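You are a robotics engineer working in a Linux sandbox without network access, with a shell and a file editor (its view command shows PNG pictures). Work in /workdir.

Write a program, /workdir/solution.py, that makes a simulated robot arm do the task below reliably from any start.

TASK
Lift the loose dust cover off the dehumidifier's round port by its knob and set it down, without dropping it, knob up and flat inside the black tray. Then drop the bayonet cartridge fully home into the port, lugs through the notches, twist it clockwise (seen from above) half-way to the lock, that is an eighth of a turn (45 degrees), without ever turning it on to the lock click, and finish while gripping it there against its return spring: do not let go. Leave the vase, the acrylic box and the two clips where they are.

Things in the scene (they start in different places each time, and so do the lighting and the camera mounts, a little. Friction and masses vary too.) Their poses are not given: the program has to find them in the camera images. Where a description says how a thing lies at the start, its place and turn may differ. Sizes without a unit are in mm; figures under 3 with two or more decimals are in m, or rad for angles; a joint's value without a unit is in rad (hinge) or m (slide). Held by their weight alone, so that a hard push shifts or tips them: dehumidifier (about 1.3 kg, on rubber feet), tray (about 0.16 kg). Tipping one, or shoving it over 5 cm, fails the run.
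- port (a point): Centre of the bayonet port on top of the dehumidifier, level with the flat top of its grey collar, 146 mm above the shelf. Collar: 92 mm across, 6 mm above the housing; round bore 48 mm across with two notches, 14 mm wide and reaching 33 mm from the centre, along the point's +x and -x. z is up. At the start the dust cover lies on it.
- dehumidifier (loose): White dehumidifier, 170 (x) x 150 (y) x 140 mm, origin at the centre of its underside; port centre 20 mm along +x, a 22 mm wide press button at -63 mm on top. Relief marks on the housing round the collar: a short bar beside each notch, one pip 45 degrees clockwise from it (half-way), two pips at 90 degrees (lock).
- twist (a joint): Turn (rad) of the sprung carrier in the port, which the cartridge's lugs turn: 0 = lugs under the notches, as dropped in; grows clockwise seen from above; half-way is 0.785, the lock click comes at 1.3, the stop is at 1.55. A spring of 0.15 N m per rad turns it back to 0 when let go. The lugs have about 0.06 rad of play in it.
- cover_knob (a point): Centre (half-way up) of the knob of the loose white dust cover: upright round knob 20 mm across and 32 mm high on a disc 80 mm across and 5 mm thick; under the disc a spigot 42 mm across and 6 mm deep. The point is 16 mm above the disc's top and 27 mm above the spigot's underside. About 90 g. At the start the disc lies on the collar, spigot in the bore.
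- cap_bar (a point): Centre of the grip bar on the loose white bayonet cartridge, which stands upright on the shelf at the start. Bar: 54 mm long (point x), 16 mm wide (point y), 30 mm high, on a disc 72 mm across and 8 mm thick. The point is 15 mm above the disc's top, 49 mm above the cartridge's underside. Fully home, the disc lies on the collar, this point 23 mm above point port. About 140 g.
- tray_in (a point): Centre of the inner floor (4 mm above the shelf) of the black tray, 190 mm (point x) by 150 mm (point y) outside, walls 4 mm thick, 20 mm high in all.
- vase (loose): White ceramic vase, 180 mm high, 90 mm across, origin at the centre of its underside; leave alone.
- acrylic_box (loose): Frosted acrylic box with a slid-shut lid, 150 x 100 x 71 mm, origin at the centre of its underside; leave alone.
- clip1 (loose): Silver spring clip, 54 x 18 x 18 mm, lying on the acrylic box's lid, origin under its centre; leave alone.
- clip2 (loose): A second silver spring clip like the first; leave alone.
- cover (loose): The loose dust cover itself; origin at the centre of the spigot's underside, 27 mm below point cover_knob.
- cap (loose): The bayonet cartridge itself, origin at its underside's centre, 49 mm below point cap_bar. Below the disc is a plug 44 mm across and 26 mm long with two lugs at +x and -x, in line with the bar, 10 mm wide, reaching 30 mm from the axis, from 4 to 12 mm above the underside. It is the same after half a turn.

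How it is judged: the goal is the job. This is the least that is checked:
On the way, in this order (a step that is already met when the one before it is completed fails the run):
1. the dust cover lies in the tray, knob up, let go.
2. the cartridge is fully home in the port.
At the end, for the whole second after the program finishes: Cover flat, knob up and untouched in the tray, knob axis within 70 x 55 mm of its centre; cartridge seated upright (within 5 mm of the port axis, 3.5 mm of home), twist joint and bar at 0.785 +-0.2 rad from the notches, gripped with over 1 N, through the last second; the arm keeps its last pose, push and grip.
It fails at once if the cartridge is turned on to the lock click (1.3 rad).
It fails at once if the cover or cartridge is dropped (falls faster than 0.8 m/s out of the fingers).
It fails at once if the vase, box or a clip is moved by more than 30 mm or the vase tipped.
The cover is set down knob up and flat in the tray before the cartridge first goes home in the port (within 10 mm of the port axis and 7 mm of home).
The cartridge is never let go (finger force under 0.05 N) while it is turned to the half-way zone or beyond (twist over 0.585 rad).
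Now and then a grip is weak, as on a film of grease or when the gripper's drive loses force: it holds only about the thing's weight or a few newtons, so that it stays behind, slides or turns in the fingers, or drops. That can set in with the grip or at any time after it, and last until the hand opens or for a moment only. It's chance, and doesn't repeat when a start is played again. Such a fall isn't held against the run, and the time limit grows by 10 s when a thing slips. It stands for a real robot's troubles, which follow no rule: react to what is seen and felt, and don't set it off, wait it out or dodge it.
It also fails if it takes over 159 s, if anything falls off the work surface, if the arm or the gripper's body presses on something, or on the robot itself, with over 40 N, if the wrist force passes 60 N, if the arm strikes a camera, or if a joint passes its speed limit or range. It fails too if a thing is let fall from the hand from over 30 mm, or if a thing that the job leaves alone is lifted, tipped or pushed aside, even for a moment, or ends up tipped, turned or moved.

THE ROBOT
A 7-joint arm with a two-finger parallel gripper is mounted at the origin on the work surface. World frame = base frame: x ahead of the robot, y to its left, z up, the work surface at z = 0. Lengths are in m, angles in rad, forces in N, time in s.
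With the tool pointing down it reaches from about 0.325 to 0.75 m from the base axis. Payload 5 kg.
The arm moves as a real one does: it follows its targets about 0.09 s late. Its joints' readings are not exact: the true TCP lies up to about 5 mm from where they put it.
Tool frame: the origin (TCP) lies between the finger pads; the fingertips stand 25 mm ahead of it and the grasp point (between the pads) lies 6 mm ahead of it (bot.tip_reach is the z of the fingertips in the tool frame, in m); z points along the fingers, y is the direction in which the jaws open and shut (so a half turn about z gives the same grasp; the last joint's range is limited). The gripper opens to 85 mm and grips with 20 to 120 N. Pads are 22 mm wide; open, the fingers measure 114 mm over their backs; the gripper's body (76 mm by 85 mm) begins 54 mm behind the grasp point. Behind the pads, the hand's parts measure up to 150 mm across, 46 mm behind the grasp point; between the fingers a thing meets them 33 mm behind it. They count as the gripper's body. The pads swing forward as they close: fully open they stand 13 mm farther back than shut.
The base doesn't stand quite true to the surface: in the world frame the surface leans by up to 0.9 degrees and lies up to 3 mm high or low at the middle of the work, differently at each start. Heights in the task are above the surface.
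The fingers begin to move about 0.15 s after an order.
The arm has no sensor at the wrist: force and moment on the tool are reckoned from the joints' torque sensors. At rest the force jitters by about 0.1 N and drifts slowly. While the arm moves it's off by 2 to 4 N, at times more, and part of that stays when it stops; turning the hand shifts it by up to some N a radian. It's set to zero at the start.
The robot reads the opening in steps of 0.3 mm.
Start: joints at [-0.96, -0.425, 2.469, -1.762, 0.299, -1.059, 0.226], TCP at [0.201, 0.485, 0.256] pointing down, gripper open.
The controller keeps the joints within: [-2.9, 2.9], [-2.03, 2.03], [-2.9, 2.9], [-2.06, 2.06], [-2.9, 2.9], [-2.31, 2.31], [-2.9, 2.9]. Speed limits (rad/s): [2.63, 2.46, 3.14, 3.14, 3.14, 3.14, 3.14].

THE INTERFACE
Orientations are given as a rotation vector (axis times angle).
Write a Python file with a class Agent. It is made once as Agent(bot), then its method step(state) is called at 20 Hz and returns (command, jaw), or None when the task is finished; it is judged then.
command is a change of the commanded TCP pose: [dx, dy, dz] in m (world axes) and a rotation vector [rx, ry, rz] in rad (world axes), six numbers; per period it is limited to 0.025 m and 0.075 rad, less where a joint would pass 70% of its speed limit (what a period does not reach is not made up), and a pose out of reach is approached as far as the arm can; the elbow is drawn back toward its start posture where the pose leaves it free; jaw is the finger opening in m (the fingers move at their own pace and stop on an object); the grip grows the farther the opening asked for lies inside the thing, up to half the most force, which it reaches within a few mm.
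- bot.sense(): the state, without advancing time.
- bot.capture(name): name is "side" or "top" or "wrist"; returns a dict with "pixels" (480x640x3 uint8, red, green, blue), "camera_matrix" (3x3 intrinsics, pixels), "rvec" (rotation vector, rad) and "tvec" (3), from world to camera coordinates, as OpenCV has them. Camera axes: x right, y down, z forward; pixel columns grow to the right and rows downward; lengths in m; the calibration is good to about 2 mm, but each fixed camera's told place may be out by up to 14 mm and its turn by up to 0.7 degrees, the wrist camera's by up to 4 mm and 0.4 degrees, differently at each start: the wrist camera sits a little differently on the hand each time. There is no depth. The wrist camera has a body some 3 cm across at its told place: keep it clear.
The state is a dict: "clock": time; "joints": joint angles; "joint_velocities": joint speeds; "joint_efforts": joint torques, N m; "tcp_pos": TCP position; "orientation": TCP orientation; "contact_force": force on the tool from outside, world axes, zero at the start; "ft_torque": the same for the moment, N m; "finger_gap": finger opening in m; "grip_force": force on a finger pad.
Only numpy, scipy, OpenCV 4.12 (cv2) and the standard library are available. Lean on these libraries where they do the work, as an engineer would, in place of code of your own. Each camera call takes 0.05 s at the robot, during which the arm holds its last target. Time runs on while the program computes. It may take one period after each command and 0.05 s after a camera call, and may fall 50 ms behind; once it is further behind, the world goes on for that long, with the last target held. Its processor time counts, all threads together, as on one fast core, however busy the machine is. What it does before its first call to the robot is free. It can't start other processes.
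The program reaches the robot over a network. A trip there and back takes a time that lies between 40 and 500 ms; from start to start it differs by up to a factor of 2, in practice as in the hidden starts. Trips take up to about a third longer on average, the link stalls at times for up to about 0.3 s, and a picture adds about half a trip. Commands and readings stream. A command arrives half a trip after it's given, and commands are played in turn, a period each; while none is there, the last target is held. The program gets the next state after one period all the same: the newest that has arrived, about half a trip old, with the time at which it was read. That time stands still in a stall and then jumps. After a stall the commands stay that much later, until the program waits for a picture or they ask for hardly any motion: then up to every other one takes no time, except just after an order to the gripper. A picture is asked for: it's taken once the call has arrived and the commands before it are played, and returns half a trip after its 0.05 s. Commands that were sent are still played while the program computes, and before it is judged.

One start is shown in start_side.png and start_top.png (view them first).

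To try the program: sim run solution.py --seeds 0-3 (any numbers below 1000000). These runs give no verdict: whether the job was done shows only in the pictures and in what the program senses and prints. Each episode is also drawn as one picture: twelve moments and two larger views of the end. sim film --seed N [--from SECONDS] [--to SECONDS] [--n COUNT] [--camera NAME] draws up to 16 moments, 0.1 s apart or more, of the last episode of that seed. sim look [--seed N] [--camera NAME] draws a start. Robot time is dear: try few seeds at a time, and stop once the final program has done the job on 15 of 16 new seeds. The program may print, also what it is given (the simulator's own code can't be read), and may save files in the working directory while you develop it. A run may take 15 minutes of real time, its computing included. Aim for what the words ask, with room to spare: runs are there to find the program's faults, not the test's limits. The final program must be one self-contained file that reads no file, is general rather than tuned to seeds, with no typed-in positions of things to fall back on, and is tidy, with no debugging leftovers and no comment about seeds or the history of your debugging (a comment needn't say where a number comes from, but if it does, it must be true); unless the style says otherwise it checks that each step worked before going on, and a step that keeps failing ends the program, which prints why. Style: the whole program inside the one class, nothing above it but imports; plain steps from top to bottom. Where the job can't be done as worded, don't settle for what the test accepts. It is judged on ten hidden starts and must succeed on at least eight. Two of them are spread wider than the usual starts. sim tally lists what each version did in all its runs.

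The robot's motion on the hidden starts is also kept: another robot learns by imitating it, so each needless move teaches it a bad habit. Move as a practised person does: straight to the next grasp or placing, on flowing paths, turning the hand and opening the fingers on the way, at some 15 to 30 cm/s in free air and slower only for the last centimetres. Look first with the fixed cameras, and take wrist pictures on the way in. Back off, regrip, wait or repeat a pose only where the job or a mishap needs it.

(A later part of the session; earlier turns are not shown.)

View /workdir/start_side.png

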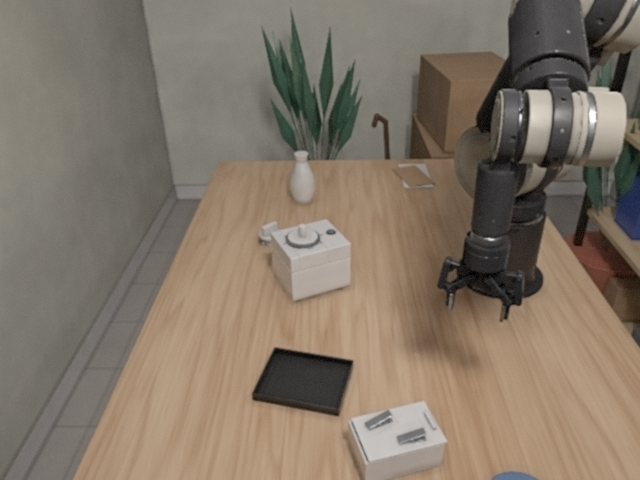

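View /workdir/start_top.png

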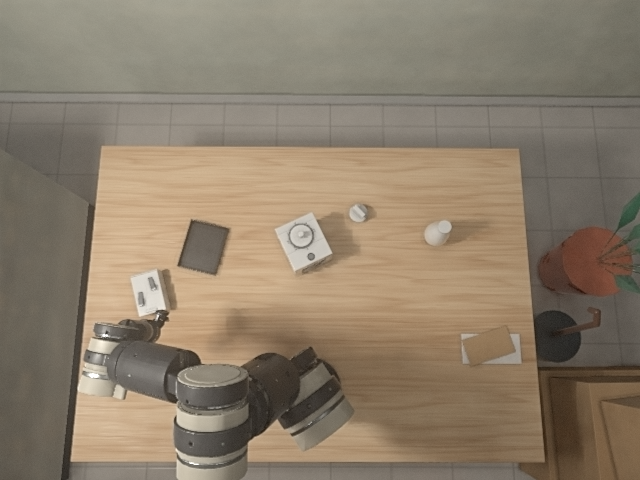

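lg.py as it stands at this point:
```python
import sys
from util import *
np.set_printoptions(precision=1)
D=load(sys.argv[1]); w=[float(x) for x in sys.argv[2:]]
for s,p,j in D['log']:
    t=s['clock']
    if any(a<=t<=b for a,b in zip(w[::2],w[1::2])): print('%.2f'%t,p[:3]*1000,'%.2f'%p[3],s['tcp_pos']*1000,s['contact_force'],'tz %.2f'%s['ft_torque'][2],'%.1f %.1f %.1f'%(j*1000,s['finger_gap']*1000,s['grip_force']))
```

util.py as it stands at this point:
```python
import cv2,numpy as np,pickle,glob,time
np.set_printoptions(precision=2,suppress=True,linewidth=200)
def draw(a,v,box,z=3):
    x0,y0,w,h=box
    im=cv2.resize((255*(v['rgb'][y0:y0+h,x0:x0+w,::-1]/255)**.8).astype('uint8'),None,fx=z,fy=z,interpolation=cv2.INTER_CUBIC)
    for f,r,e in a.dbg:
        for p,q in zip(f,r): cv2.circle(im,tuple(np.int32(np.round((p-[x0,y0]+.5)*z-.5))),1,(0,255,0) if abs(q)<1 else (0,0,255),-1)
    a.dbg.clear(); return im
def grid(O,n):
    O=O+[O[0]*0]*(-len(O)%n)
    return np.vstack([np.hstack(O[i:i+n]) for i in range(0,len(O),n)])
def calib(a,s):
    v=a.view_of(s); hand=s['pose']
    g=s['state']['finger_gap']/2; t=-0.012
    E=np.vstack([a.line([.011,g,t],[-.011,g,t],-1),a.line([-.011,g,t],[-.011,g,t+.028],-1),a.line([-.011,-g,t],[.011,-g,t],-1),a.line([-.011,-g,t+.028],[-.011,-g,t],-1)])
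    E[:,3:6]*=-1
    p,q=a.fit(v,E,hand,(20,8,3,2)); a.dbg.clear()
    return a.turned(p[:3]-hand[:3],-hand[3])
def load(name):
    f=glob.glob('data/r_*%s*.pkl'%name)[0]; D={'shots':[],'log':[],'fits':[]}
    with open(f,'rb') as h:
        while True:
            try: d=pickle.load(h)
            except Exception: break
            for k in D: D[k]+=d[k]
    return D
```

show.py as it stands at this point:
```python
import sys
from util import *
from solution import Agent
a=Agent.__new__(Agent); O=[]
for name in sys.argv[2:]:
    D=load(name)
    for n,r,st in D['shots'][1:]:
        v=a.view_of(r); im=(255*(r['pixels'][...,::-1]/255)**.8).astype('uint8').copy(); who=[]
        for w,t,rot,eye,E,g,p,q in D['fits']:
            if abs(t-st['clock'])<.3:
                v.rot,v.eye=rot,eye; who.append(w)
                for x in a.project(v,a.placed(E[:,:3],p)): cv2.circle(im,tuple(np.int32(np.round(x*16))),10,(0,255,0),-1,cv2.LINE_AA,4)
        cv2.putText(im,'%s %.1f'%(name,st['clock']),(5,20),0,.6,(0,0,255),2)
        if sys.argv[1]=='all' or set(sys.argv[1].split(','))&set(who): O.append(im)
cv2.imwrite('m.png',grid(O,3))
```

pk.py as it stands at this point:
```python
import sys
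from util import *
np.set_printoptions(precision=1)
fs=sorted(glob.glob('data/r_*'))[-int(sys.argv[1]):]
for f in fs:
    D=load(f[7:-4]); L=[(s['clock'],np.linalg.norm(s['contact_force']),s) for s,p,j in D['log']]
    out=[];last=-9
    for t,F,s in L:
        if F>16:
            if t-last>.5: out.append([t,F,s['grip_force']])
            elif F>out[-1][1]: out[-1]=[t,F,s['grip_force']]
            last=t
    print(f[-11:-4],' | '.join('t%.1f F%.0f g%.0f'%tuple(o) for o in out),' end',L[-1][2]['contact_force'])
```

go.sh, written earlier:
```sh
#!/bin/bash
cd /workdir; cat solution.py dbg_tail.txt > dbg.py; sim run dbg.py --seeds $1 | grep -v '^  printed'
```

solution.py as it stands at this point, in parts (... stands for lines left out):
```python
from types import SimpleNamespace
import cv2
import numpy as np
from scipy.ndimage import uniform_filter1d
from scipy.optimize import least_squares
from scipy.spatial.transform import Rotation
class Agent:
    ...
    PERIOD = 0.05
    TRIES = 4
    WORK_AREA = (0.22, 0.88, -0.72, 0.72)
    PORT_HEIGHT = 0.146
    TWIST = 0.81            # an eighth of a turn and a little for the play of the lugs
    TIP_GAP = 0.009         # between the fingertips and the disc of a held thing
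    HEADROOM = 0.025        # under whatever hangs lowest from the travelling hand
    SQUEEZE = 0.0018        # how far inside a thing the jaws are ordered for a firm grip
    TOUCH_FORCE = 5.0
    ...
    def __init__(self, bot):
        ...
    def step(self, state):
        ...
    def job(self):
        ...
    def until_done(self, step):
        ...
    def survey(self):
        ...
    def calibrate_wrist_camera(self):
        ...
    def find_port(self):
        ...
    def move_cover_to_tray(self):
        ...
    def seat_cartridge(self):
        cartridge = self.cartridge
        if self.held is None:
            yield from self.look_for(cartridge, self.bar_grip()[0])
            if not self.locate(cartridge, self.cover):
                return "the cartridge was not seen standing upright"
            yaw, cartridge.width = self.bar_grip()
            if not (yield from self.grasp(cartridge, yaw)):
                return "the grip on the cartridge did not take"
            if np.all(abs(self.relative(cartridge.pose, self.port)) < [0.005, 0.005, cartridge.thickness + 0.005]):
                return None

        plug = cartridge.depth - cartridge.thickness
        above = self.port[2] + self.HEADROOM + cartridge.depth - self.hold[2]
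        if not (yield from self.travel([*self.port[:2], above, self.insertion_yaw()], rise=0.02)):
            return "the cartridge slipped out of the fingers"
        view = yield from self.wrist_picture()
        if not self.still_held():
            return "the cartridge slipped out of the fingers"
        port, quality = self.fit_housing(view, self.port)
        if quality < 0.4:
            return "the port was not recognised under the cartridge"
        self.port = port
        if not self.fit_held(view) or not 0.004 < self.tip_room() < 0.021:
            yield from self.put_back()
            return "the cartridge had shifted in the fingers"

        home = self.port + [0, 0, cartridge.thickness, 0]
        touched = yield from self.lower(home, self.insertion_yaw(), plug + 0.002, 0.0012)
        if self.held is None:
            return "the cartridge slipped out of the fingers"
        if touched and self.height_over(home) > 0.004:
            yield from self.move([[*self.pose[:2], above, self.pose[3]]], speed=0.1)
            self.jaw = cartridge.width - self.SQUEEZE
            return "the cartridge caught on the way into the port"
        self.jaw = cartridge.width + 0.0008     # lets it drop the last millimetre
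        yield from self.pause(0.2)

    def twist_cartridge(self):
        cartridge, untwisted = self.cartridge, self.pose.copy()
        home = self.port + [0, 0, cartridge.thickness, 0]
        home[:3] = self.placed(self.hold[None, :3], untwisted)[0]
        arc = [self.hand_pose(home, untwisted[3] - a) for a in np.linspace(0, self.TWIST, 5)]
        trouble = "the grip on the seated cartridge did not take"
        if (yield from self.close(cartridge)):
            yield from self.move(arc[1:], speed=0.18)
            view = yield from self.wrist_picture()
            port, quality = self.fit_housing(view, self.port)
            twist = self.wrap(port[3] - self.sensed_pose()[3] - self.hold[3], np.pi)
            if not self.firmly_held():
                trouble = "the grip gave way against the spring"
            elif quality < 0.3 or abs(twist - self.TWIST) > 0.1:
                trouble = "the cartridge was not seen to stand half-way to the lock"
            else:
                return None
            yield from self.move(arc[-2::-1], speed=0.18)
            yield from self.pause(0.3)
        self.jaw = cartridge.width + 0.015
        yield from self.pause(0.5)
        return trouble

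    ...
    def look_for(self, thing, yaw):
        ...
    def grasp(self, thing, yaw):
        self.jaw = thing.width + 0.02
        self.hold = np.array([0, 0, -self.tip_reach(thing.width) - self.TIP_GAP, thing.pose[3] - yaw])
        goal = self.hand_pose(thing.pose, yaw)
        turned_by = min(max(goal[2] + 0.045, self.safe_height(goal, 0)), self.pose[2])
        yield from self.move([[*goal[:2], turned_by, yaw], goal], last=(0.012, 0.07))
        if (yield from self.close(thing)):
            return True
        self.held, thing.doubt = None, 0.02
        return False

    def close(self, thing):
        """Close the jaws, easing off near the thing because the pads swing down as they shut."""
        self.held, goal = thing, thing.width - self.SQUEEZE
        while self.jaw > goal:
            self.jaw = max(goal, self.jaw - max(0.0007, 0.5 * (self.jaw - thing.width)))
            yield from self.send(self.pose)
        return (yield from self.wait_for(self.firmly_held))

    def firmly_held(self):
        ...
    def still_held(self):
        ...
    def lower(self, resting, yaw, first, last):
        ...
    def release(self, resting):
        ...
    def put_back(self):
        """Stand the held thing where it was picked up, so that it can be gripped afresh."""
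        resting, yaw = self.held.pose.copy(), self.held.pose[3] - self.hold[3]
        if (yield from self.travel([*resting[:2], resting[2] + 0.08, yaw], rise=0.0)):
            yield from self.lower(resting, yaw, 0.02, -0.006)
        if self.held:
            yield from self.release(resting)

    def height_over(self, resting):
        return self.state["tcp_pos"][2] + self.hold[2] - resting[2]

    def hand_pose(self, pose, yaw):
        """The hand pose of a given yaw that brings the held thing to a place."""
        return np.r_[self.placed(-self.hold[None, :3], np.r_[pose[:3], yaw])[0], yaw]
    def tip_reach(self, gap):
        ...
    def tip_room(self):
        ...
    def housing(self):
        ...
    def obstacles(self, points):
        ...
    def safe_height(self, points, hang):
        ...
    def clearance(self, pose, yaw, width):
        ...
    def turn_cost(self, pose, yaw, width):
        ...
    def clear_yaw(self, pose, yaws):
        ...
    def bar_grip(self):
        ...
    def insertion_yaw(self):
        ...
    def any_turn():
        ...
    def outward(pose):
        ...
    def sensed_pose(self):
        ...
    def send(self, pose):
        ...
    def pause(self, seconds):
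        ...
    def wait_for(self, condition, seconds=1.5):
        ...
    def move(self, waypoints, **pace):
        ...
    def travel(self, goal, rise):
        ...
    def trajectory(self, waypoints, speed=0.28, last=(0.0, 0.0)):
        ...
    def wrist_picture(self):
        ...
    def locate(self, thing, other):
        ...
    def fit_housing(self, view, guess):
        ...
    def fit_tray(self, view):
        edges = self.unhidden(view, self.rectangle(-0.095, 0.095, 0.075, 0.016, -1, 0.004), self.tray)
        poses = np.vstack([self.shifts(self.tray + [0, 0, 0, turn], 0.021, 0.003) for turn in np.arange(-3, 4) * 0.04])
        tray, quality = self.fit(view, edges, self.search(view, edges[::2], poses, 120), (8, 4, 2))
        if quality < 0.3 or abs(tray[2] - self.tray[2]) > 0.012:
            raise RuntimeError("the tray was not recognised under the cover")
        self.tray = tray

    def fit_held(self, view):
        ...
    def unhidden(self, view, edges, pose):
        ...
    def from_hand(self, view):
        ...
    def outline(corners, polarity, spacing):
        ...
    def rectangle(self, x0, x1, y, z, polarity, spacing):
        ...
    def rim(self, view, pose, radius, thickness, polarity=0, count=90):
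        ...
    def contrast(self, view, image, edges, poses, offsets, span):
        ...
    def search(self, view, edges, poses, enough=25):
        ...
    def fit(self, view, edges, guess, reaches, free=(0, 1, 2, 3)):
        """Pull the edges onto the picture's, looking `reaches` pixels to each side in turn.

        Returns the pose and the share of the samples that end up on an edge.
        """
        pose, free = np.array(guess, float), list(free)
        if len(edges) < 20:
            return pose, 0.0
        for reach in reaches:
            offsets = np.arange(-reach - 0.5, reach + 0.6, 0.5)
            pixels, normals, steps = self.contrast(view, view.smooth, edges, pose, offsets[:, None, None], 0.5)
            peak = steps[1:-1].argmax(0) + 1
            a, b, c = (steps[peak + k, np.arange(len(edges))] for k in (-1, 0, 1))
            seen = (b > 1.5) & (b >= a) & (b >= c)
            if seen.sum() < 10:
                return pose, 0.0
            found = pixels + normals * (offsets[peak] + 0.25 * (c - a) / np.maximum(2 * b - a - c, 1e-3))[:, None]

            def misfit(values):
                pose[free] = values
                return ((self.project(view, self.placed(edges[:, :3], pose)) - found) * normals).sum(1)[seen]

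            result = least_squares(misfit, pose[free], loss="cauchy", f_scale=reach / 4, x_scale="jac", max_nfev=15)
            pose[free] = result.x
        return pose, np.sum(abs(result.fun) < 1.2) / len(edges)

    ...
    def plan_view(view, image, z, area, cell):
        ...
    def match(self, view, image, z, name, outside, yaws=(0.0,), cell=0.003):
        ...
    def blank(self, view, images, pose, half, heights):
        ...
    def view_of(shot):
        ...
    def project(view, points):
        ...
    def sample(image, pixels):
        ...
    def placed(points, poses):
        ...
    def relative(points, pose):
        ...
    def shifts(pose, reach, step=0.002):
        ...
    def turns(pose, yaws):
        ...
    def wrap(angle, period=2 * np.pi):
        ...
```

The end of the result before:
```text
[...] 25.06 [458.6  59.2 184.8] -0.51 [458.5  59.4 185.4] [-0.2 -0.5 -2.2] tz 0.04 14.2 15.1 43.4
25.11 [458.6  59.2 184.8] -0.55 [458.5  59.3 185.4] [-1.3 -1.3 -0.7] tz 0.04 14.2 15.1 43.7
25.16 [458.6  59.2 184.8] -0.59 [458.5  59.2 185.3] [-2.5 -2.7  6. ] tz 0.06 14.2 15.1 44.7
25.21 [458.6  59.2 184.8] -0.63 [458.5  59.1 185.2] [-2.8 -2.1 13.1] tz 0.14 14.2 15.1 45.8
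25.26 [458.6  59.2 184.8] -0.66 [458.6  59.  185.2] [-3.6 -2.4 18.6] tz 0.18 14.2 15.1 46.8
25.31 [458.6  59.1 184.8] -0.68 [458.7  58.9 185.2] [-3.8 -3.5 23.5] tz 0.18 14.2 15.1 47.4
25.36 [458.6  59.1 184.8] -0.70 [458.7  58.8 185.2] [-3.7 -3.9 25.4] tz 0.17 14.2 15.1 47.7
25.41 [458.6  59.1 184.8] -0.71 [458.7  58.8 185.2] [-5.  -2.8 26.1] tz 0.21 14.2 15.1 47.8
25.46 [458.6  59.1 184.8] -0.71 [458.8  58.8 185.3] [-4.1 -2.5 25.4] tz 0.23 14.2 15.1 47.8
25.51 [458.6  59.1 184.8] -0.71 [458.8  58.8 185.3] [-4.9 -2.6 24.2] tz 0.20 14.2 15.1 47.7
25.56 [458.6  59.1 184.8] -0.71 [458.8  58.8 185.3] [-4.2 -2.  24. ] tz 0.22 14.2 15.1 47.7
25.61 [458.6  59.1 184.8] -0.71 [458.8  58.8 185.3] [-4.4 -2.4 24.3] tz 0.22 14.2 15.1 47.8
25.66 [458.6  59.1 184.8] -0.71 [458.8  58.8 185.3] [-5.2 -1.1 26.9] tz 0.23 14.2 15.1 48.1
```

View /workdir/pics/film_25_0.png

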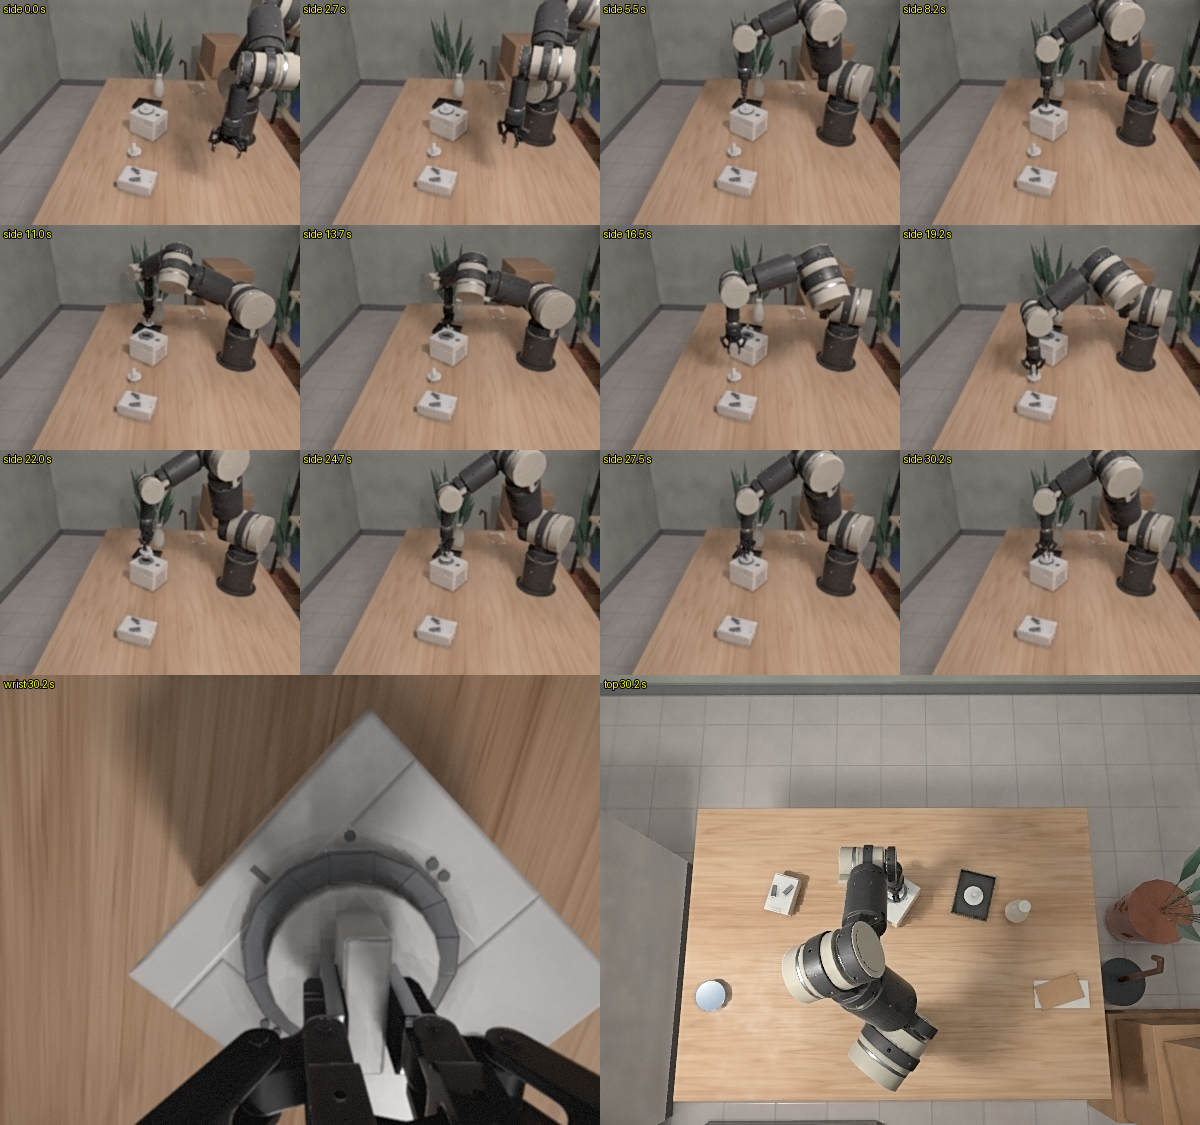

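```bash
cd /workdir; python3 lg.py 9613985 16.8 18.3; python3 lg.py 0453706 17.1 18.3
cat solution.py dbg_tail.txt > exp.py; cat >> exp.py <<'E'
    def job(s):
        yield from super().job()
        for i in range(16):
            yield from s.send(s.pose+[0,0,.0003,0]); yield from s.pause(.55)
            print('%.1f'%(1000*s.height_over(s.port+[0,0,.008,0])),s.state['contact_force'])
E
sim run exp.py --seeds 2 | tail -22
```

```text
16.82 [ 556.8 -263.8   65.5] -0.13 [ 554.5 -264.2   88.6] [-4.6  1.3 -1.1] tz -0.06 21.0 36.1 0.0
16.88 [ 556.8 -263.8   65.5] -0.13 [ 553.9 -264.5   80.8] [-3.4  1.1 -1.6] tz -0.02 18.5 36.1 0.0
16.93 [ 556.8 -263.8   65.5] -0.13 [ 553.8 -264.7   75.1] [-4.   0.8 -0.9] tz -0.06 17.2 36.1 0.0
16.98 [ 556.8 -263.8   65.5] -0.13 [ 554.3 -264.5   71.4] [-4.9  0.2 -0.4] tz -0.14 16.6 36.1 0.0
17.02 [ 556.8 -263.8   65.5] -0.13 [ 555.2 -264.2   69.1] [-4.2 -0.1  0.4] tz -0.15 15.9 36.1 0.0
17.07 [ 556.8 -263.8   65.5] -0.13 [ 556.2 -263.7   68. ] [-3.8  0.6  0.3] tz -0.08 15.2 36.1 0.0
17.12 [ 556.8 -263.8   65.5] -0.13 [ 557.  -263.4   67.5] [-4.3  1.3  0.4] tz -0.06 14.5 36.1 0.0
17.18 [ 556.8 -263.8   65.5] -0.13 [ 557.6 -263.2   67.4] [-4.   1.8  0.8] tz -0.02 14.2 36.1 0.0
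17.23 [ 556.8 -263.8   65.5] -0.13 [ 557.8 -263.1   67.3] [-4.2  2.2  0.5] tz 0.03 14.2 36.1 0.0
17.27 [ 556.8 -263.8   65.5] -0.13 [ 557.9 -263.2   67.3] [-4.3  1.9  0.7] tz -0.00 14.2 36.1 0.0
17.32 [ 556.8 -263.8   65.5] -0.13 [ 557.8 -263.2   67.3] [-4.2  1.9  0.4] tz 0.00 14.2 35.5 0.0
17.38 [ 556.8 -263.8   65.5] -0.13 [ 557.8 -263.3   67.3] [-4.   1.8  0.3] tz -0.01 14.2 28.9 0.0
17.43 [ 556.8 -263.8   65.5] -0.13 [ 557.7 -263.3   67.2] [-4.   1.8  0.4] tz -0.00 14.2 21.4 0.0
17.47 [ 556.8 -263.8   65.5] -0.13 [ 557.6 -263.3   67.1] [-3.8  1.9  0.7] tz 0.01 14.2 18.5 0.0
17.52 [ 556.8 -263.8   65.5] -0.13 [ 557.5 -263.4   66.8] [-3.8 -0.2  1.7] tz -0.04 14.2 17.0 0.6
17.57 [ 556.8 -263.8   65.5] -0.13 [ 557.4 -263.5   66.6] [-4.   1.3  0.9] tz 0.00 14.2 16.6 0.2
17.62 [ 556.8 -263.8   65.5] -0.13 [ 557.2 -263.6   66.3] [-3.7  4.2 30.6] tz -0.06 14.2 15.7 16.8
17.68 [ 556.8 -263.8   65.7] -0.13 [ 557.2 -263.6   66.3] [-5.6  6.9 49.7] tz -0.06 14.2 15.4 35.7
17.73 [ 556.8 -263.8   66.4] -0.13 [ 557.3 -263.6   66.4] [-7.1  6.8 45.2] tz -0.06 14.2 15.4 46.0
17.77 [ 556.8 -263.8   68. ] -0.13 [ 557.3 -263.6   66.4] [-7.4  5.8 37.8] tz -0.06 14.2 15.4 48.0
17.82 [ 556.9 -263.6   70.7] -0.13 [ 557.3 -263.6   66.4] [-7.4  5.7 37.1] tz -0.04 14.2 15.4 48.0
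17.88 [ 557.1 -262.8   74.7] -0.13 [ 557.3 -263.6   66.4] [-7.4  5.7 37.2] tz -0.06 14.2 15.4 48.0
17.93 [ 557.7 -260.9   79.9] -0.13 [ 557.3 -263.6   66.4] [-7.4  5.7 37.2] tz -0.05 14.2 15.4 48.0
17.98 [ 558.7 -257.6   86.2] -0.12 [ 557.3 -263.6   66.4] [-7.4  5.7 37.2] tz -0.04 14.2 15.4 48.0
18.02 [ 560.1 -252.7   93.3] -0.11 [ 557.3 -263.6   66.4] [-7.4  5.7 37.2] tz -0.05 14.2 15.4 48.0
18.07 [ 562.1 -246.   101.2] -0.10 [ 557.3 -263.6   66.4] [-7.4  5.8 37.2] tz -0.05 14.2 15.4 48.0
18.12 [ 564.4 -238.2  109.6] -0.08 [ 557.2 -263.6   66.4] [-7.3  5.7 37.2] tz -0.07 14.2 15.4 48.0
18.18 [ 566.9 -229.5  118.4] -0.06 [ 557.3 -263.6   66.4] [-7.4  5.3 34.4] tz -0.05 14.2 15.1 47.8
18.22 [ 569.6 -220.3  127.5] -0.04 [ 557.2 -263.6   66.5] [-5.2  3.  16.1] tz -0.08 14.2 15.1 46.3
18.27 [ 572.4 -210.8  136.7] -0.02 [ 556.9 -263.4   66.8] [-3.6  2.1 -1.7] tz 0.03 14.2 15.1 45.5
17.12 [499.  360.7  68.1] 0.96 [498.9 359.2  70.9] [-0.4 -0.8 -1.1] tz -0.06 16.6 36.1 0.0
17.18 [499.  360.7  68.1] 0.96 [499.1 360.1  70. ] [-0.9 -1.1 -1.2] tz -0.10 15.9 36.1 0.0
17.23 [499.  360.7  68.1] 0.96 [499.2 360.8  69.6] [-0.7 -0.6 -1. ] tz -0.08 15.2 36.1 0.0
17.27 [499.  360.7  68.1] 0.96 [499.2 361.3  69.5] [-0.3 -0.9 -1.1] tz -0.06 14.5 36.1 0.0
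17.32 [499.  360.7  68.1] 0.96 [499.2 361.5  69.5] [-0.5 -0.8 -0.9] tz -0.08 14.2 36.1 0.0
17.38 [499.  360.7  68.1] 0.96 [499.3 361.5  69.5] [-0.6 -0.9 -0.9] tz -0.08 14.2 36.1 0.0
17.43 [499.  360.7  68.1] 0.96 [499.3 361.5  69.4] [-0.6 -0.9 -1.1] tz -0.08 14.2 33.6 0.0
17.48 [499.  360.7  68.1] 0.96 [499.3 361.5  69.4] [-0.5 -0.9 -1.2] tz -0.08 14.2 26.4 0.0
17.52 [499.  360.7  68.1] 0.96 [499.2 361.5  69.4] [-0.5 -0.8 -1.1] tz -0.06 14.2 19.5 0.0
17.57 [499.  360.7  68.1] 0.96 [499.2 361.5  69.3] [-0.6 -0.8 -0.9] tz -0.09 14.2 17.6 0.1
17.62 [499.  360.7  68.1] 0.96 [499.1 361.4  69.1] [ 0.2 -1.  -0.1] tz -0.07 14.2 16.6 0.5
17.68 [499.  360.7  68.1] 0.96 [499.1 361.2  68.9] [-0.5 -0.9  0.5] tz -0.05 14.2 16.0 1.0
17.73 [499.  360.7  68.3] 0.96 [499.2 361.2  68.8] [-5.8  1.5 31.5] tz -0.06 14.2 15.7 23.6
17.77 [499.  360.7  69.1] 0.96 [499.2 361.2  68.8] [-8.2  0.4 44.3] tz -0.04 14.2 15.4 42.3
17.82 [499.  360.7  70.6] 0.96 [499.2 361.2  68.9] [-8.1 -0.8 41.8] tz -0.04 14.2 15.4 49.0
17.88 [499.  360.5  73.3] 0.96 [499.2 361.2  68.9] [-7.5 -1.2 37.4] tz -0.05 14.2 15.4 49.0
17.93 [499.3 359.7  76.9] 0.95 [499.2 361.1  68.7] [-0.2 -0.6  2.5] tz -0.09 14.2 15.1 47.0
17.98 [499.9 357.9  81.3] 0.95 [499.2 361.1  68.7] [-0.3  0.   4.4] tz -0.07 14.2 15.1 47.5
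18.02 [500.9 354.8  86.4] 0.94 [499.2 361.1  68.6] [-0.6  0.3  4.3] tz -0.07 14.2 15.1 47.6
18.07 [502.4 350.1  91.8] 0.92 [499.1 361.   68.5] [-0.4  0.4  4.3] tz -0.08 14.2 15.1 47.7
18.12 [504.5 343.7  97.5] 0.90 [499.1 361.   68.5] [-0.5  0.4  3.9] tz -0.08 14.2 15.1 47.7
18.18 [507.  336.  103.4] 0.87 [499.1 361.   68.5] [-0.4  0.4  4. ] tz -0.08 14.2 15.1 47.7
18.23 [509.8 327.4 109.6] 0.84 [499.  360.9  68.6] [ 0.3 -0.9 -2.4] tz -0.06 14.2 15.1 46.8
18.27 [512.9 318.  115.9] 0.80 [498.5 360.4  69.1] [ 0.3 -0.4 -2.2] tz -0.02 14.2 15.1 46.8
      lower 21.2-24.6 False touch at 5.5 cmd 1.2 dF [ 0.8 -2.   2. ] grip 10.6 delay 0.46
      close 25.4 True 26.6 N 15.4 mm room 22 q1 -2.49 q7 0.56
      27.4 fit_housing [ 631.2  -42.   145.1 -495.9] d [ 0.2  0.6 -0.2 -4.3] q 0.72 err [-0.1 -0.1  0.3 -0.9]
    Done: the cover is in the tray and the cartridge is held half-way to the lock.
    1.3 [-6.8 -3.4  6.4]
    1.7 [-5.6 -2.8 -3.2]
    2.2 [-5.6 -3.2 -2.9]
    2.5 [-6.2 -3.4 -2.7]
    2.7 [-6.2 -3.3 -2.4]
    3.1 [-6.3 -3.8 -2.4]
    3.3 [-6.  -3.1 -3. ]
    3.6 [-6.1 -2.8 -3.4]
    3.7 [-4.9 -3.  -7.6]
    4.2 [ -3.9  -1.1 -11.2]
    4.6 [ -3.6  -1.2 -12.1]
    4.9 [ -3.5  -1.3 -13. ]
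    5.2 [ -3.2  -1.5 -13.4]
    5.4 [ -2.4  -1.2 -13.9]
    5.8 [ -3.   -1.2 -14.1]
    6.1 [ -2.4  -1.5 -14. ]
seed 2 drawn, picture: /workdir/pics/film_26_2.png
1 run
```

```bash
cd /workdir; cat > t_tray.py <<'E'
from util import *
from solution import *
a=Agent.__new__(Agent)
for f in sorted(glob.glob('data/r_*'))[4:]:
    D=load(f[7:-4])
    T=[x for x in D['fits'] if x[0]=='fit_tray'][-1]; H=[x for x in D['fits'] if x[0]=='fit_held' and x[1]==T[1]][0]
    r=[r for n,r,st in D['shots'] if abs(st['clock']-T[1])<.3][0]
    f0=[s['contact_force'][2] for s,p,j in D['log'] if s['clock']>T[1]][0]
    zt=[s['tcp_pos'][2] for s,p,j in D['log'] if s['clock']>T[1] and s['contact_force'][2]-f0>6][0]+H[6][2]-.011
    v=a.view_of(r); v.rot,v.eye=T[2:4]
    v.smooth=np.repeat(v.smooth[...,:1]-v.smooth[...,2:],3,2)*2
    p,q=a.fit(v,T[4],T[5],(8,4,2))
    print(f[-11:-4],'old %.1f new %.1f q %.2f'%(1000*(T[6][2]-zt),1000*(p[2]-zt),q),p[:2]*1000)
E
python3 t_tray.py
```

```text
2711041 old -3.0 new -2.2 q 0.85 [554.93 324.12]
3266081 old -3.6 new -1.9 q 1.00 [ 533.94 -310.27]
3605647 old -2.8 new -4.8 q 0.00 [-1144207.06     -196.81]
7086493 old -0.4 new -0.6 q 0.24 [ 559.65 -337.61]
9613985 old -2.3 new -1.8 q 0.96 [546.23 323.94]
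0453706 old -3.5 new -1.9 q 1.00 [ 533.94 -310.28]
3816021 old -2.6 new -4.1 q 0.00 [-3939700.25     -197.  ]
2863074 old -5.1 new -2.5 q 1.00 [ 557.65 -338.56]
3778059 old -3.6 new -2.0 q 1.00 [ 533.93 -310.26]
```

```bash
cd /workdir; python3 show.py fit_tray 3816021 2863074 9613985
```

View /workdir/m.png

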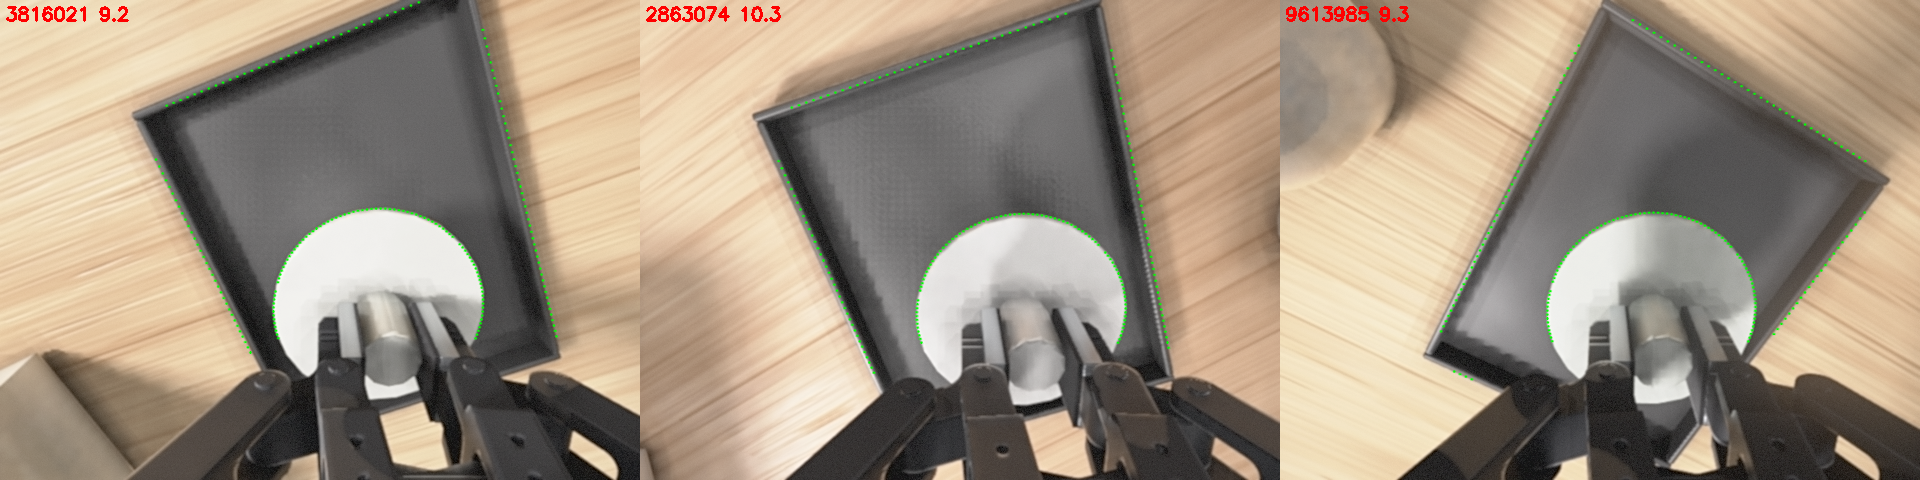

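```bash
cd /workdir; python3 - <<'E'
s=open('solution.py').read()
def rep(a,b):
    global s
    assert s.count(a)==1,(s.count(a),a); s=s.replace(a,b)
rep("""        edges = self.unhidden(view, self.rectangle(-0.095, 0.095, 0.075, 0.016, -1, 0.004), self.tray)
""","""        \"\"\"The tray's pose from its outline, told by colour because its rounded rim shines.\"\"\"
        view = SimpleNamespace(**{**vars(view), "smooth": 2 * (view.smooth[..., [0, 0, 0]] - view.smooth[..., 2:])})
        edges = self.unhidden(view, self.rectangle(-0.0943, 0.0943, 0.0743, 0.016, -1, 0.004), self.tray)
""")
rep("""                return ((self.project(view, self.placed(edges[:, :3], pose)) - found) * normals).sum(1)[seen]
""","""                misses = ((self.project(view, self.placed(edges[:, :3], pose)) - found) * normals).sum(1)[seen]
                return np.r_[misses, 10 * (pose - guess)]   # the guess settles what the edges leave open
""")
rep("np.sum(abs(result.fun) < 1.2)","np.sum(abs(result.fun[:-4]) < 1.2)")
rep("""    def close(self, thing):
        \"\"\"Close the jaws, easing off near the thing because the pads swing down as they shut.\"\"\"
""","""    def close(self, thing, rise=0.0):
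        \"\"\"Close the jaws. The pads swing down as they shut, so slow them near the thing and rise a little.\"\"\"
""")
rep("""(self.jaw - thing.width)))
            yield from self.send(self.pose)
""","""(self.jaw - thing.width)))
            yield from self.send(self.pose + [0, 0, rise / 5 * (self.jaw < thing.width + 0.0015), 0])
""")
rep("if (yield from self.close(thing)):","if (yield from self.close(thing, 0.002 * (thing is self.cover or not self.seated()))):")
rep("""            if np.all(abs(self.relative(cartridge.pose, self.port)) < [0.005, 0.005, cartridge.thickness + 0.005]):
""","""            if self.seated():
""")
rep("""    def height_over(""","""    def seated(self):
        return np.all(abs(self.relative(self.cartridge.pose, self.port)) < [0.005, 0.005, self.cartridge.thickness + 0.005])

    def height_over(""")
rep("""        home = self.port + [0, 0, cartridge.thickness, 0]
        home[:3] = self.placed(self.hold[None, :3], untwisted)[0]
        arc = [self.hand_pose(home, untwisted[3] - a) for a in np.linspace(0, self.TWIST, 5)]
""","""        axis = self.placed(self.hold[None, :3], untwisted)[0] + [0, 0, self.FLOAT]
        arc = [self.hand_pose(axis, untwisted[3] - a) for a in np.linspace(0, self.TWIST, 7)[1:]]
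""")
rep("self.move(arc[1:], speed=0.18)","self.move(arc, speed=0.18)")
rep("self.move(arc[-2::-1], speed=0.18)","self.move([*arc[-2::-1], untwisted], speed=0.18)")
rep("    TIP_GAP =","    FLOAT = 0.0009          # within the lugs' axial play: keeps the disc from binding on the collar\n    TIP_GAP =")
open('solution.py','w').write(s)
s=open('dbg_tail.txt').read()
s=s.replace("def close(s, thing)","def close(s, thing, *a)").replace("close(thing)","close(thing,*a)")
open('dbg_tail.txt','w').write(s)
E
for s in 13 17 22 39 45 46; do ./go.sh $s | grep -v -e '^1 run' -e drawn; done; python3 pk.py 6
```

```text
seed 13: ran (29.61 s, 0.21 s of it while the program computed)
  peaks (forces smoothed over 0.04 s; joint_speed as a share of its limit): {'wrist_N': 15.72, 'joint_speed': 0.35}
    data/r_1799218580140722500
      1.3 calibrate_wrist_camera [ 0.5 -1.5  2.4 -3.7] d [ 0.5  0.5 -0.6 -3.7] q 0.99 err [0. 0. 0. 0.]
      5.1 fit_housing [ 717.9   58.9  146.3 -285.9] d [ -0.1   0.9   0.3 -24.1] q 0.96 err [0.4 2.  4.5 1.8]
      5.1 locate [716.7  58.1 150.    0. ] d [-1.2 -0.8 -1.3  0. ] q 0.89 err [0.4 2.  4.5 1.8]
      close 7.1 True 26.0 N 19.2 mm room 13 q1 -2.49 q7 0.15
      10.0 fit_tray [567.8 357.9   7.6 157.7] d [-0.  -1.   3.3 23.1] q 1.00 err [ 0.5  0.   1.5 -1.3]
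      10.0 fit_held [  0.5   0.1 -33.    0. ] d [0.5 0.1 2.6 0. ] q 0.94 err [ 0.5  0.   1.5 -1.3]
      lower 10.0-12.1 True touch at -0.1 cmd -0.9 dF [-2.8 -0.3 14.1] grip 8.0 delay 0.54
      16.6 locate [ 504.8 -288.4   31.     0. ] d [-0.1 -1.2 -3.3  0. ] q 0.89 err [1.1 1.7 1.2 2.8]
      16.6 locate [ 504.8 -288.4   31.   285.5] d [ 0.   0.   0.  41.2] q 0.64 err [1.1 1.7 1.2 2.8]
      close 18.6 True 20.9 N 15.7 mm room 59 q1 -2.88 q7 -0.81
      21.7 fit_housing [ 717.9   59.1  146.5 -287.2] d [ 0.   0.3  0.2 -1.2] q 0.90 err [-0.   0.6  3.1 -0.1]
      21.7 fit_held [ -0.9  -0.3 -33.7   0. ] d [ 0.1 -0.3  0.1  0. ] q 0.92 err [-0.   0.6  3.1 -0.1]
      lower 21.7-24.8 False touch at 8.2 cmd 1.2 dF [-1.  -0.2 -2.1] grip 9.8 delay 0.54
      close 25.8 True 31.1 N 15.4 mm room 59 q1 -2.50 q7 0.55
      28.1 fit_housing [ 717.9   60.2  146.3 -289.5] d [ 0.   1.  -0.1 -2.3] q 0.62 err [-0.2  0.6  0.6 -0. ]
    Done: the cover is in the tray and the cartridge is held half-way to the lock.
seed 17: stopped at 18.34 s: the force at the wrist passed 60 N (18.34 s, 0.17 s of it while the program computed)
  peaks (forces smoothed over 0.04 s; joint_speed as a share of its limit): {'wrist_N': 71.29, 'joint_speed': 0.71}
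    data/r_1799218660636969509
      1.4 calibrate_wrist_camera [ 2.9  1.3  3.1 -4.1] d [ 0.9  0.3  0.1 -4.1] q 0.99 err [0. 0. 0. 0.]
      5.4 fit_housing [ 635.2  -38.7  148.7 -161.9] d [-0.8  1.3  2.7 -4.8] q 0.84 err [0.1 2.1 1.3 2.7]
      5.4 locate [634.9 -38.9 153.7   0. ] d [-0.3 -0.2 -0.   0. ] q 0.98 err [0.1 2.1 1.3 2.7]
      close 7.5 True 25.7 N 19.2 mm room 14 q1 -2.48 q7 0.10
      10.2 fit_tray [532.8 163.4   8.9  48.5] d [-0.4  1.1  2.2  8.5] q 0.97 err [ 0.6  0.6  1.8 -0.7]
      10.2 fit_held [  0.1   0.1 -33.8   0. ] d [0.1 0.1 1.8 0. ] q 0.78 err [ 0.6  0.6  1.8 -0.7]
      lower 10.2-12.4 True touch at -0.2 cmd -1.3 dF [-2.   1.2 17.5] grip 8.2 delay 0.62
      17.0 locate [ 332.8 -303.4   27.3    0. ] d [-1.5 -1.7 -9.4  0. ] q 0.99 err [ 26.1   4.3   7.6 -14.3]
      17.0 locate [ 332.8 -303.4   27.3 1117.5] d [ 0.   0.   0.  35.4] q 0.66 err [ 26.1   4.3   7.6 -14.3]
seed 22: ran (29.25 s, 0.09 s of it while the program computed)
  peaks (forces smoothed over 0.04 s; joint_speed as a share of its limit): {'wrist_N': 17.18, 'joint_speed': 0.48}
    data/r_1799218731909235750
      1.3 calibrate_wrist_camera [-1.  -0.  -0.6  3.3] d [ 0.  -0.  -0.6  3.3] q 0.99 err [0. 0. 0. 0.]
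      5.5 fit_housing [ 595.6 -135.   146.2  187.9] d [-0.4  1.   0.2 -4.1] q 0.97 err [0.3 2.6 1.6 3.4]
      5.5 locate [ 595.5 -134.8  151.3    0. ] d [-0.1  0.2  0.1  0. ] q 1.00 err [0.3 2.6 1.6 3.4]
      close 7.4 True 27.8 N 18.8 mm room 14 q1 -2.57 q7 0.09
      10.8 fit_tray [ 499.6  332.8    3.1 -221.6] d [ 0.  -0.2 -1.1 -7. ] q 1.00 err [ 0.7  0.1  1.3 -1. ]
      10.8 fit_held [ -0.1  -0.1 -34.8   0. ] d [ 0.9 -0.1  1.8  0. ] q 1.00 err [ 0.7  0.1  1.3 -1. ]
      lower 10.8-12.8 True touch at -0.3 cmd -1.4 dF [-3.  -0.3 17. ] grip 7.4 delay 0.56
      17.4 locate [ 597.7 -290.    32.5    0. ] d [ 0.2 -0.  -1.7  0. ] q 0.91 err [1.4 1.3 4.1 1.4]
      17.4 locate [ 597.7 -290.    32.5 1039.3] d [ 0.  0.  0. 27.] q 0.53 err [1.4 1.3 4.1 1.4]
      close 19.5 True 30.9 N 15.4 mm room 17 q1 -2.89 q7 -1.53
      22.2 fit_housing [ 596.  -134.9  146.1  187.7] d [ 0.4  0.  -0.1 -0.1] q 0.93 err [ 0.  -0.5  1.4 -1.4]
      22.2 fit_held [ -1.   -0.3 -35.3   0. ] d [-0.  -0.3 -0.5  0. ] q 0.85 err [ 0.  -0.5  1.4 -1.4]
      lower 22.2-24.7 False touch at 9.3 cmd 1.2 dF [-0.   1.   1.2] grip 9.6 delay 0.56
      close 25.6 True 23.2 N 15.4 mm room 8 q1 -2.57 q7 -0.33
      27.7 fit_housing [ 595.4 -134.8  146.6  188. ] d [-0.5  0.1  0.4  0.3] q 0.80 err [-0.4  0.1  0.6 -0.6]
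    Done: the cover is in the tray and the cartridge is held half-way to the lock.
seed 39: ran (25.72 s, 0.17 s of it while the program computed)
  peaks (forces smoothed over 0.04 s; joint_speed as a share of its limit): {'wrist_N': 20.14, 'joint_speed': 0.35}
    data/r_1799218810855756137
      1.1 calibrate_wrist_camera [ 2.  -1.2  0.5  3.8] d [-0.  -0.2 -0.5  3.8] q 0.99 err [0. 0. 0. 0.]
      4.2 fit_housing [ 504.8   93.   148.9 -230.3] d [ 0.8  0.   2.9 -3.4] q 0.94 err [-0.4  2.3  1.   2.9]
      4.2 locate [503.9  92.5 152.8   0. ] d [-0.9 -0.5 -4.1  0. ] q 0.93 err [-0.4  2.3  1.   2.9]
      close 6.0 True 23.8 N 19.2 mm room 13 q1 -1.96 q7 0.12
      8.7 fit_tray [ 578.2 -236.1    5.8   78.7] d [  1.4   0.8  -1.1 -15.8] q 0.96 err [1.6 1.9 2.6 2.4]
      8.7 fit_held [  0.8   0.2 -32.9   0. ] d [0.8 0.2 2.8 0. ] q 0.94 err [1.6 1.9 2.6 2.4]
      lower 8.7-10.7 True touch at -0.2 cmd -0.9 dF [ 4.3  6.  20.4] grip 9.3 delay 0.46
      14.4 locate [645.2 185.7  37.5   0. ] d [1.4 1.7 0.6 0. ] q 0.89 err [ 0.4 -0.7  1.2 -1.3]
      14.4 locate [645.2 185.7  37.5 547.4] d [  0.    0.    0.  -11.1] q 0.53 err [ 0.4 -0.7  1.2 -1.3]
      close 16.4 True 31.4 N 15.4 mm room 29 q1 -2.26 q7 -0.11
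      18.9 fit_housing [ 504.6   93.6  148.7 -232.8] d [-0.2  0.6 -0.2 -2.5] q 0.96 err [ 0.2 -0.6 -0.3 -1.2]
      18.9 fit_held [  0.2  -0.3 -33.6   0. ] d [ 0.2 -0.3  0.2  0. ] q 0.90 err [ 0.2 -0.6 -0.3 -1.2]
      lower 18.9-21.4 False touch at 7.3 cmd 1.2 dF [-2.2 -1.5 -0.3] grip 9.9 delay 0.46
      close 22.3 True 29.2 N 15.4 mm room 11 q1 -1.95 q7 0.53
      24.2 fit_housing [ 505.5   93.9  149.4 -233.5] d [ 0.9  0.2  0.7 -0.7] q 0.84 err [-0.2  0.6  0.4  0.1]
    Done: the cover is in the tray and the cartridge is held half-way to the lock.
seed 45: stopped at 29.31 s: the force at the wrist passed 60 N (29.31 s, 0.19 s of it while the program computed)
  peaks (forces smoothed over 0.04 s; joint_speed as a share of its limit): {'wrist_N': 88.36, 'joint_speed': 0.68}
    data/r_1799218874399339632
      1.2 calibrate_wrist_camera [-1.6  0.8 -0.2 -1.6] d [ 0.4 -0.2 -0.2 -1.6] q 0.99 err [0. 0. 0. 0.]
      5.0 fit_housing [574.3 -63.2 147.5 378. ] d [ 0.3  0.8  1.5 28.9] q 0.81 err [0.3 2.7 2.  3.4]
      5.0 locate [574.1 -63.5 152.4   0. ] d [-0.2 -0.3 -0.1  0. ] q 0.97 err [0.3 2.7 2.  3.4]
      close 6.8 True 20.2 N 19.2 mm room 14 q1 -2.40 q7 0.12
      9.6 fit_tray [605.1 249.9   7.7 170.3] d [ 0.7  1.1  2.2 -4.2] q 1.00 err [ 0.6  0.5  2.4 -0.6]
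      9.6 fit_held [  1.   -0.1 -33.5   0. ] d [-0.  -0.1  1.1  0. ] q 0.82 err [ 0.6  0.5  2.4 -0.6]
      lower 9.6-11.5 True touch at -0.4 cmd -1.0 dF [-1.9  3.1 16.2] grip 7.8 delay 0.47
      16.0 locate [ 450.1 -394.6   36.1    0. ] d [-0.3 -0.4  0.6  0. ] q 0.89 err [ 4.7 12.6 16.3 -0.2]
      16.0 locate [ 450.1 -394.6   36.1 2615.7] d [ 0.   0.   0.  32.6] q 0.53 err [ 4.7 12.6 16.3 -0.2]
      close 18.0 True 20.5 N 15.7 mm room 24 q1 -2.90 q7 -0.73
      20.9 fit_housing [574.8 -64.  147.  372.9] d [ 0.5 -0.8 -0.5 -5. ] q 0.82 err [-2.8 18.3  2.5 -1.1]
      20.9 fit_held [ 11.4   0.5 -33.2   0. ] d [1.4 0.5 1.6 0. ] q 0.29 err [-2.8 18.3  2.5 -1.1]
      lower 23.1-25.9 True touch at 1.1 cmd -0.6 dF [ 4.3  4.6 36.6] grip 16.8 delay 0.47
    26.4 s: the cartridge had shifted in the fingers
      28.1 locate [ 459.9 -385.4   35.4    0. ] d [-0.1 -0.8  0.3  0. ] q 0.90 err [-2.7 19.1  1.7  0.1]
      28.1 locate [ 459.9 -385.4   35.4 2650.7] d [ 0.   0.   0.  32.7] q 0.59 err [-2.7 19.1  1.7  0.1]
seed 46: ran (31.3 s, 0.08 s of it while the program computed)
  peaks (forces smoothed over 0.04 s; joint_speed as a share of its limit): {'wrist_N': 19.41, 'joint_speed': 0.4}
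    data/r_1799218942776705208
      1.4 calibrate_wrist_camera [2.8 0.9 0.4 8.2] d [-0.2 -0.1 -0.6  8.2] q 0.98 err [0. 0. 0. 0.]
      5.3 fit_housing [530.7 -19.7 145.2 148.4] d [-2.3  0.3 -0.8  8.8] q 0.81 err [-0.   2.3  1.   3.2]
      5.3 locate [531.3 -19.6 150.3   0. ] d [0.6 0.1 0.1 0. ] q 0.99 err [-0.   2.3  1.   3.2]
      close 7.2 True 25.6 N 19.2 mm room 14 q1 -2.21 q7 0.08
      10.1 fit_tray [ 454.7 -308.3    8.3    0.8] d [-1.   2.4  5.1  0.8] q 0.95 err [1.8 1.5 2.  2.3]
      10.1 fit_held [ -0.1  -0.1 -33.7   0. ] d [ 0.9 -0.1  1.   0. ] q 0.98 err [1.8 1.5 2.  2.3]
      lower 10.1-12.3 True touch at -0.3 cmd -1.3 dF [ 1.4  3.8 15. ] grip 7.7 delay 0.63
      17.3 locate [486.5 399.6  28.3   0. ] d [-0.3  0.3 -4.9  0. ] q 0.88 err [ 0.3  0.5  1.7 -0.7]
      17.3 locate [ 486.5  399.6   28.3 1957.9] d [ 0.  0.  0. 38.] q 0.59 err [ 0.3  0.5  1.7 -0.7]
      close 19.6 True 20.0 N 15.7 mm room 18 q1 -1.71 q7 1.80
      23.7 fit_housing [530.7 -20.1 145.9 146.9] d [ 0.  -0.4  0.7 -1.6] q 0.82 err [0.1 1.3 0.4 2.1]
      23.7 fit_held [  0.4  -0.5 -36.    0. ] d [-0.6 -0.5 -2.2  0. ] q 0.78 err [0.1 1.3 0.4 2.1]
      lower 23.7-26.5 False touch at 8.8 cmd 1.2 dF [-0.9  0.6  1.4] grip 9.5 delay 0.63
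      close 27.5 True 30.4 N 15.4 mm room 0 q1 -2.29 q7 0.04
      29.7 fit_housing [532.1 -19.6 146.7 147.5] d [1.4 0.4 0.8 0.6] q 0.91 err [-0.1  0.8  0.4  0.1]
    Done: the cover is in the tray and the cartridge is held half-way to the lock.
0722500   end [ 6.3  4.2 -1.9]
6969509 t12.9 F21 g9 | t15.3 F29 g0  end [1.9 1.6 1.3]
9235750 t13.2 F19 g8  end [0.4 5.3 0.8]
5756137 t10.7 F21 g9  end [0.1 2.1 4.1]
9339632 t12.0 F20 g8 | t25.9 F36 g17  end [-1.4 -3.3 -0. ]
6705208 t12.9 F17 g8 | t28.0 F21 g42  end [1.1 1.7 0.5]
```

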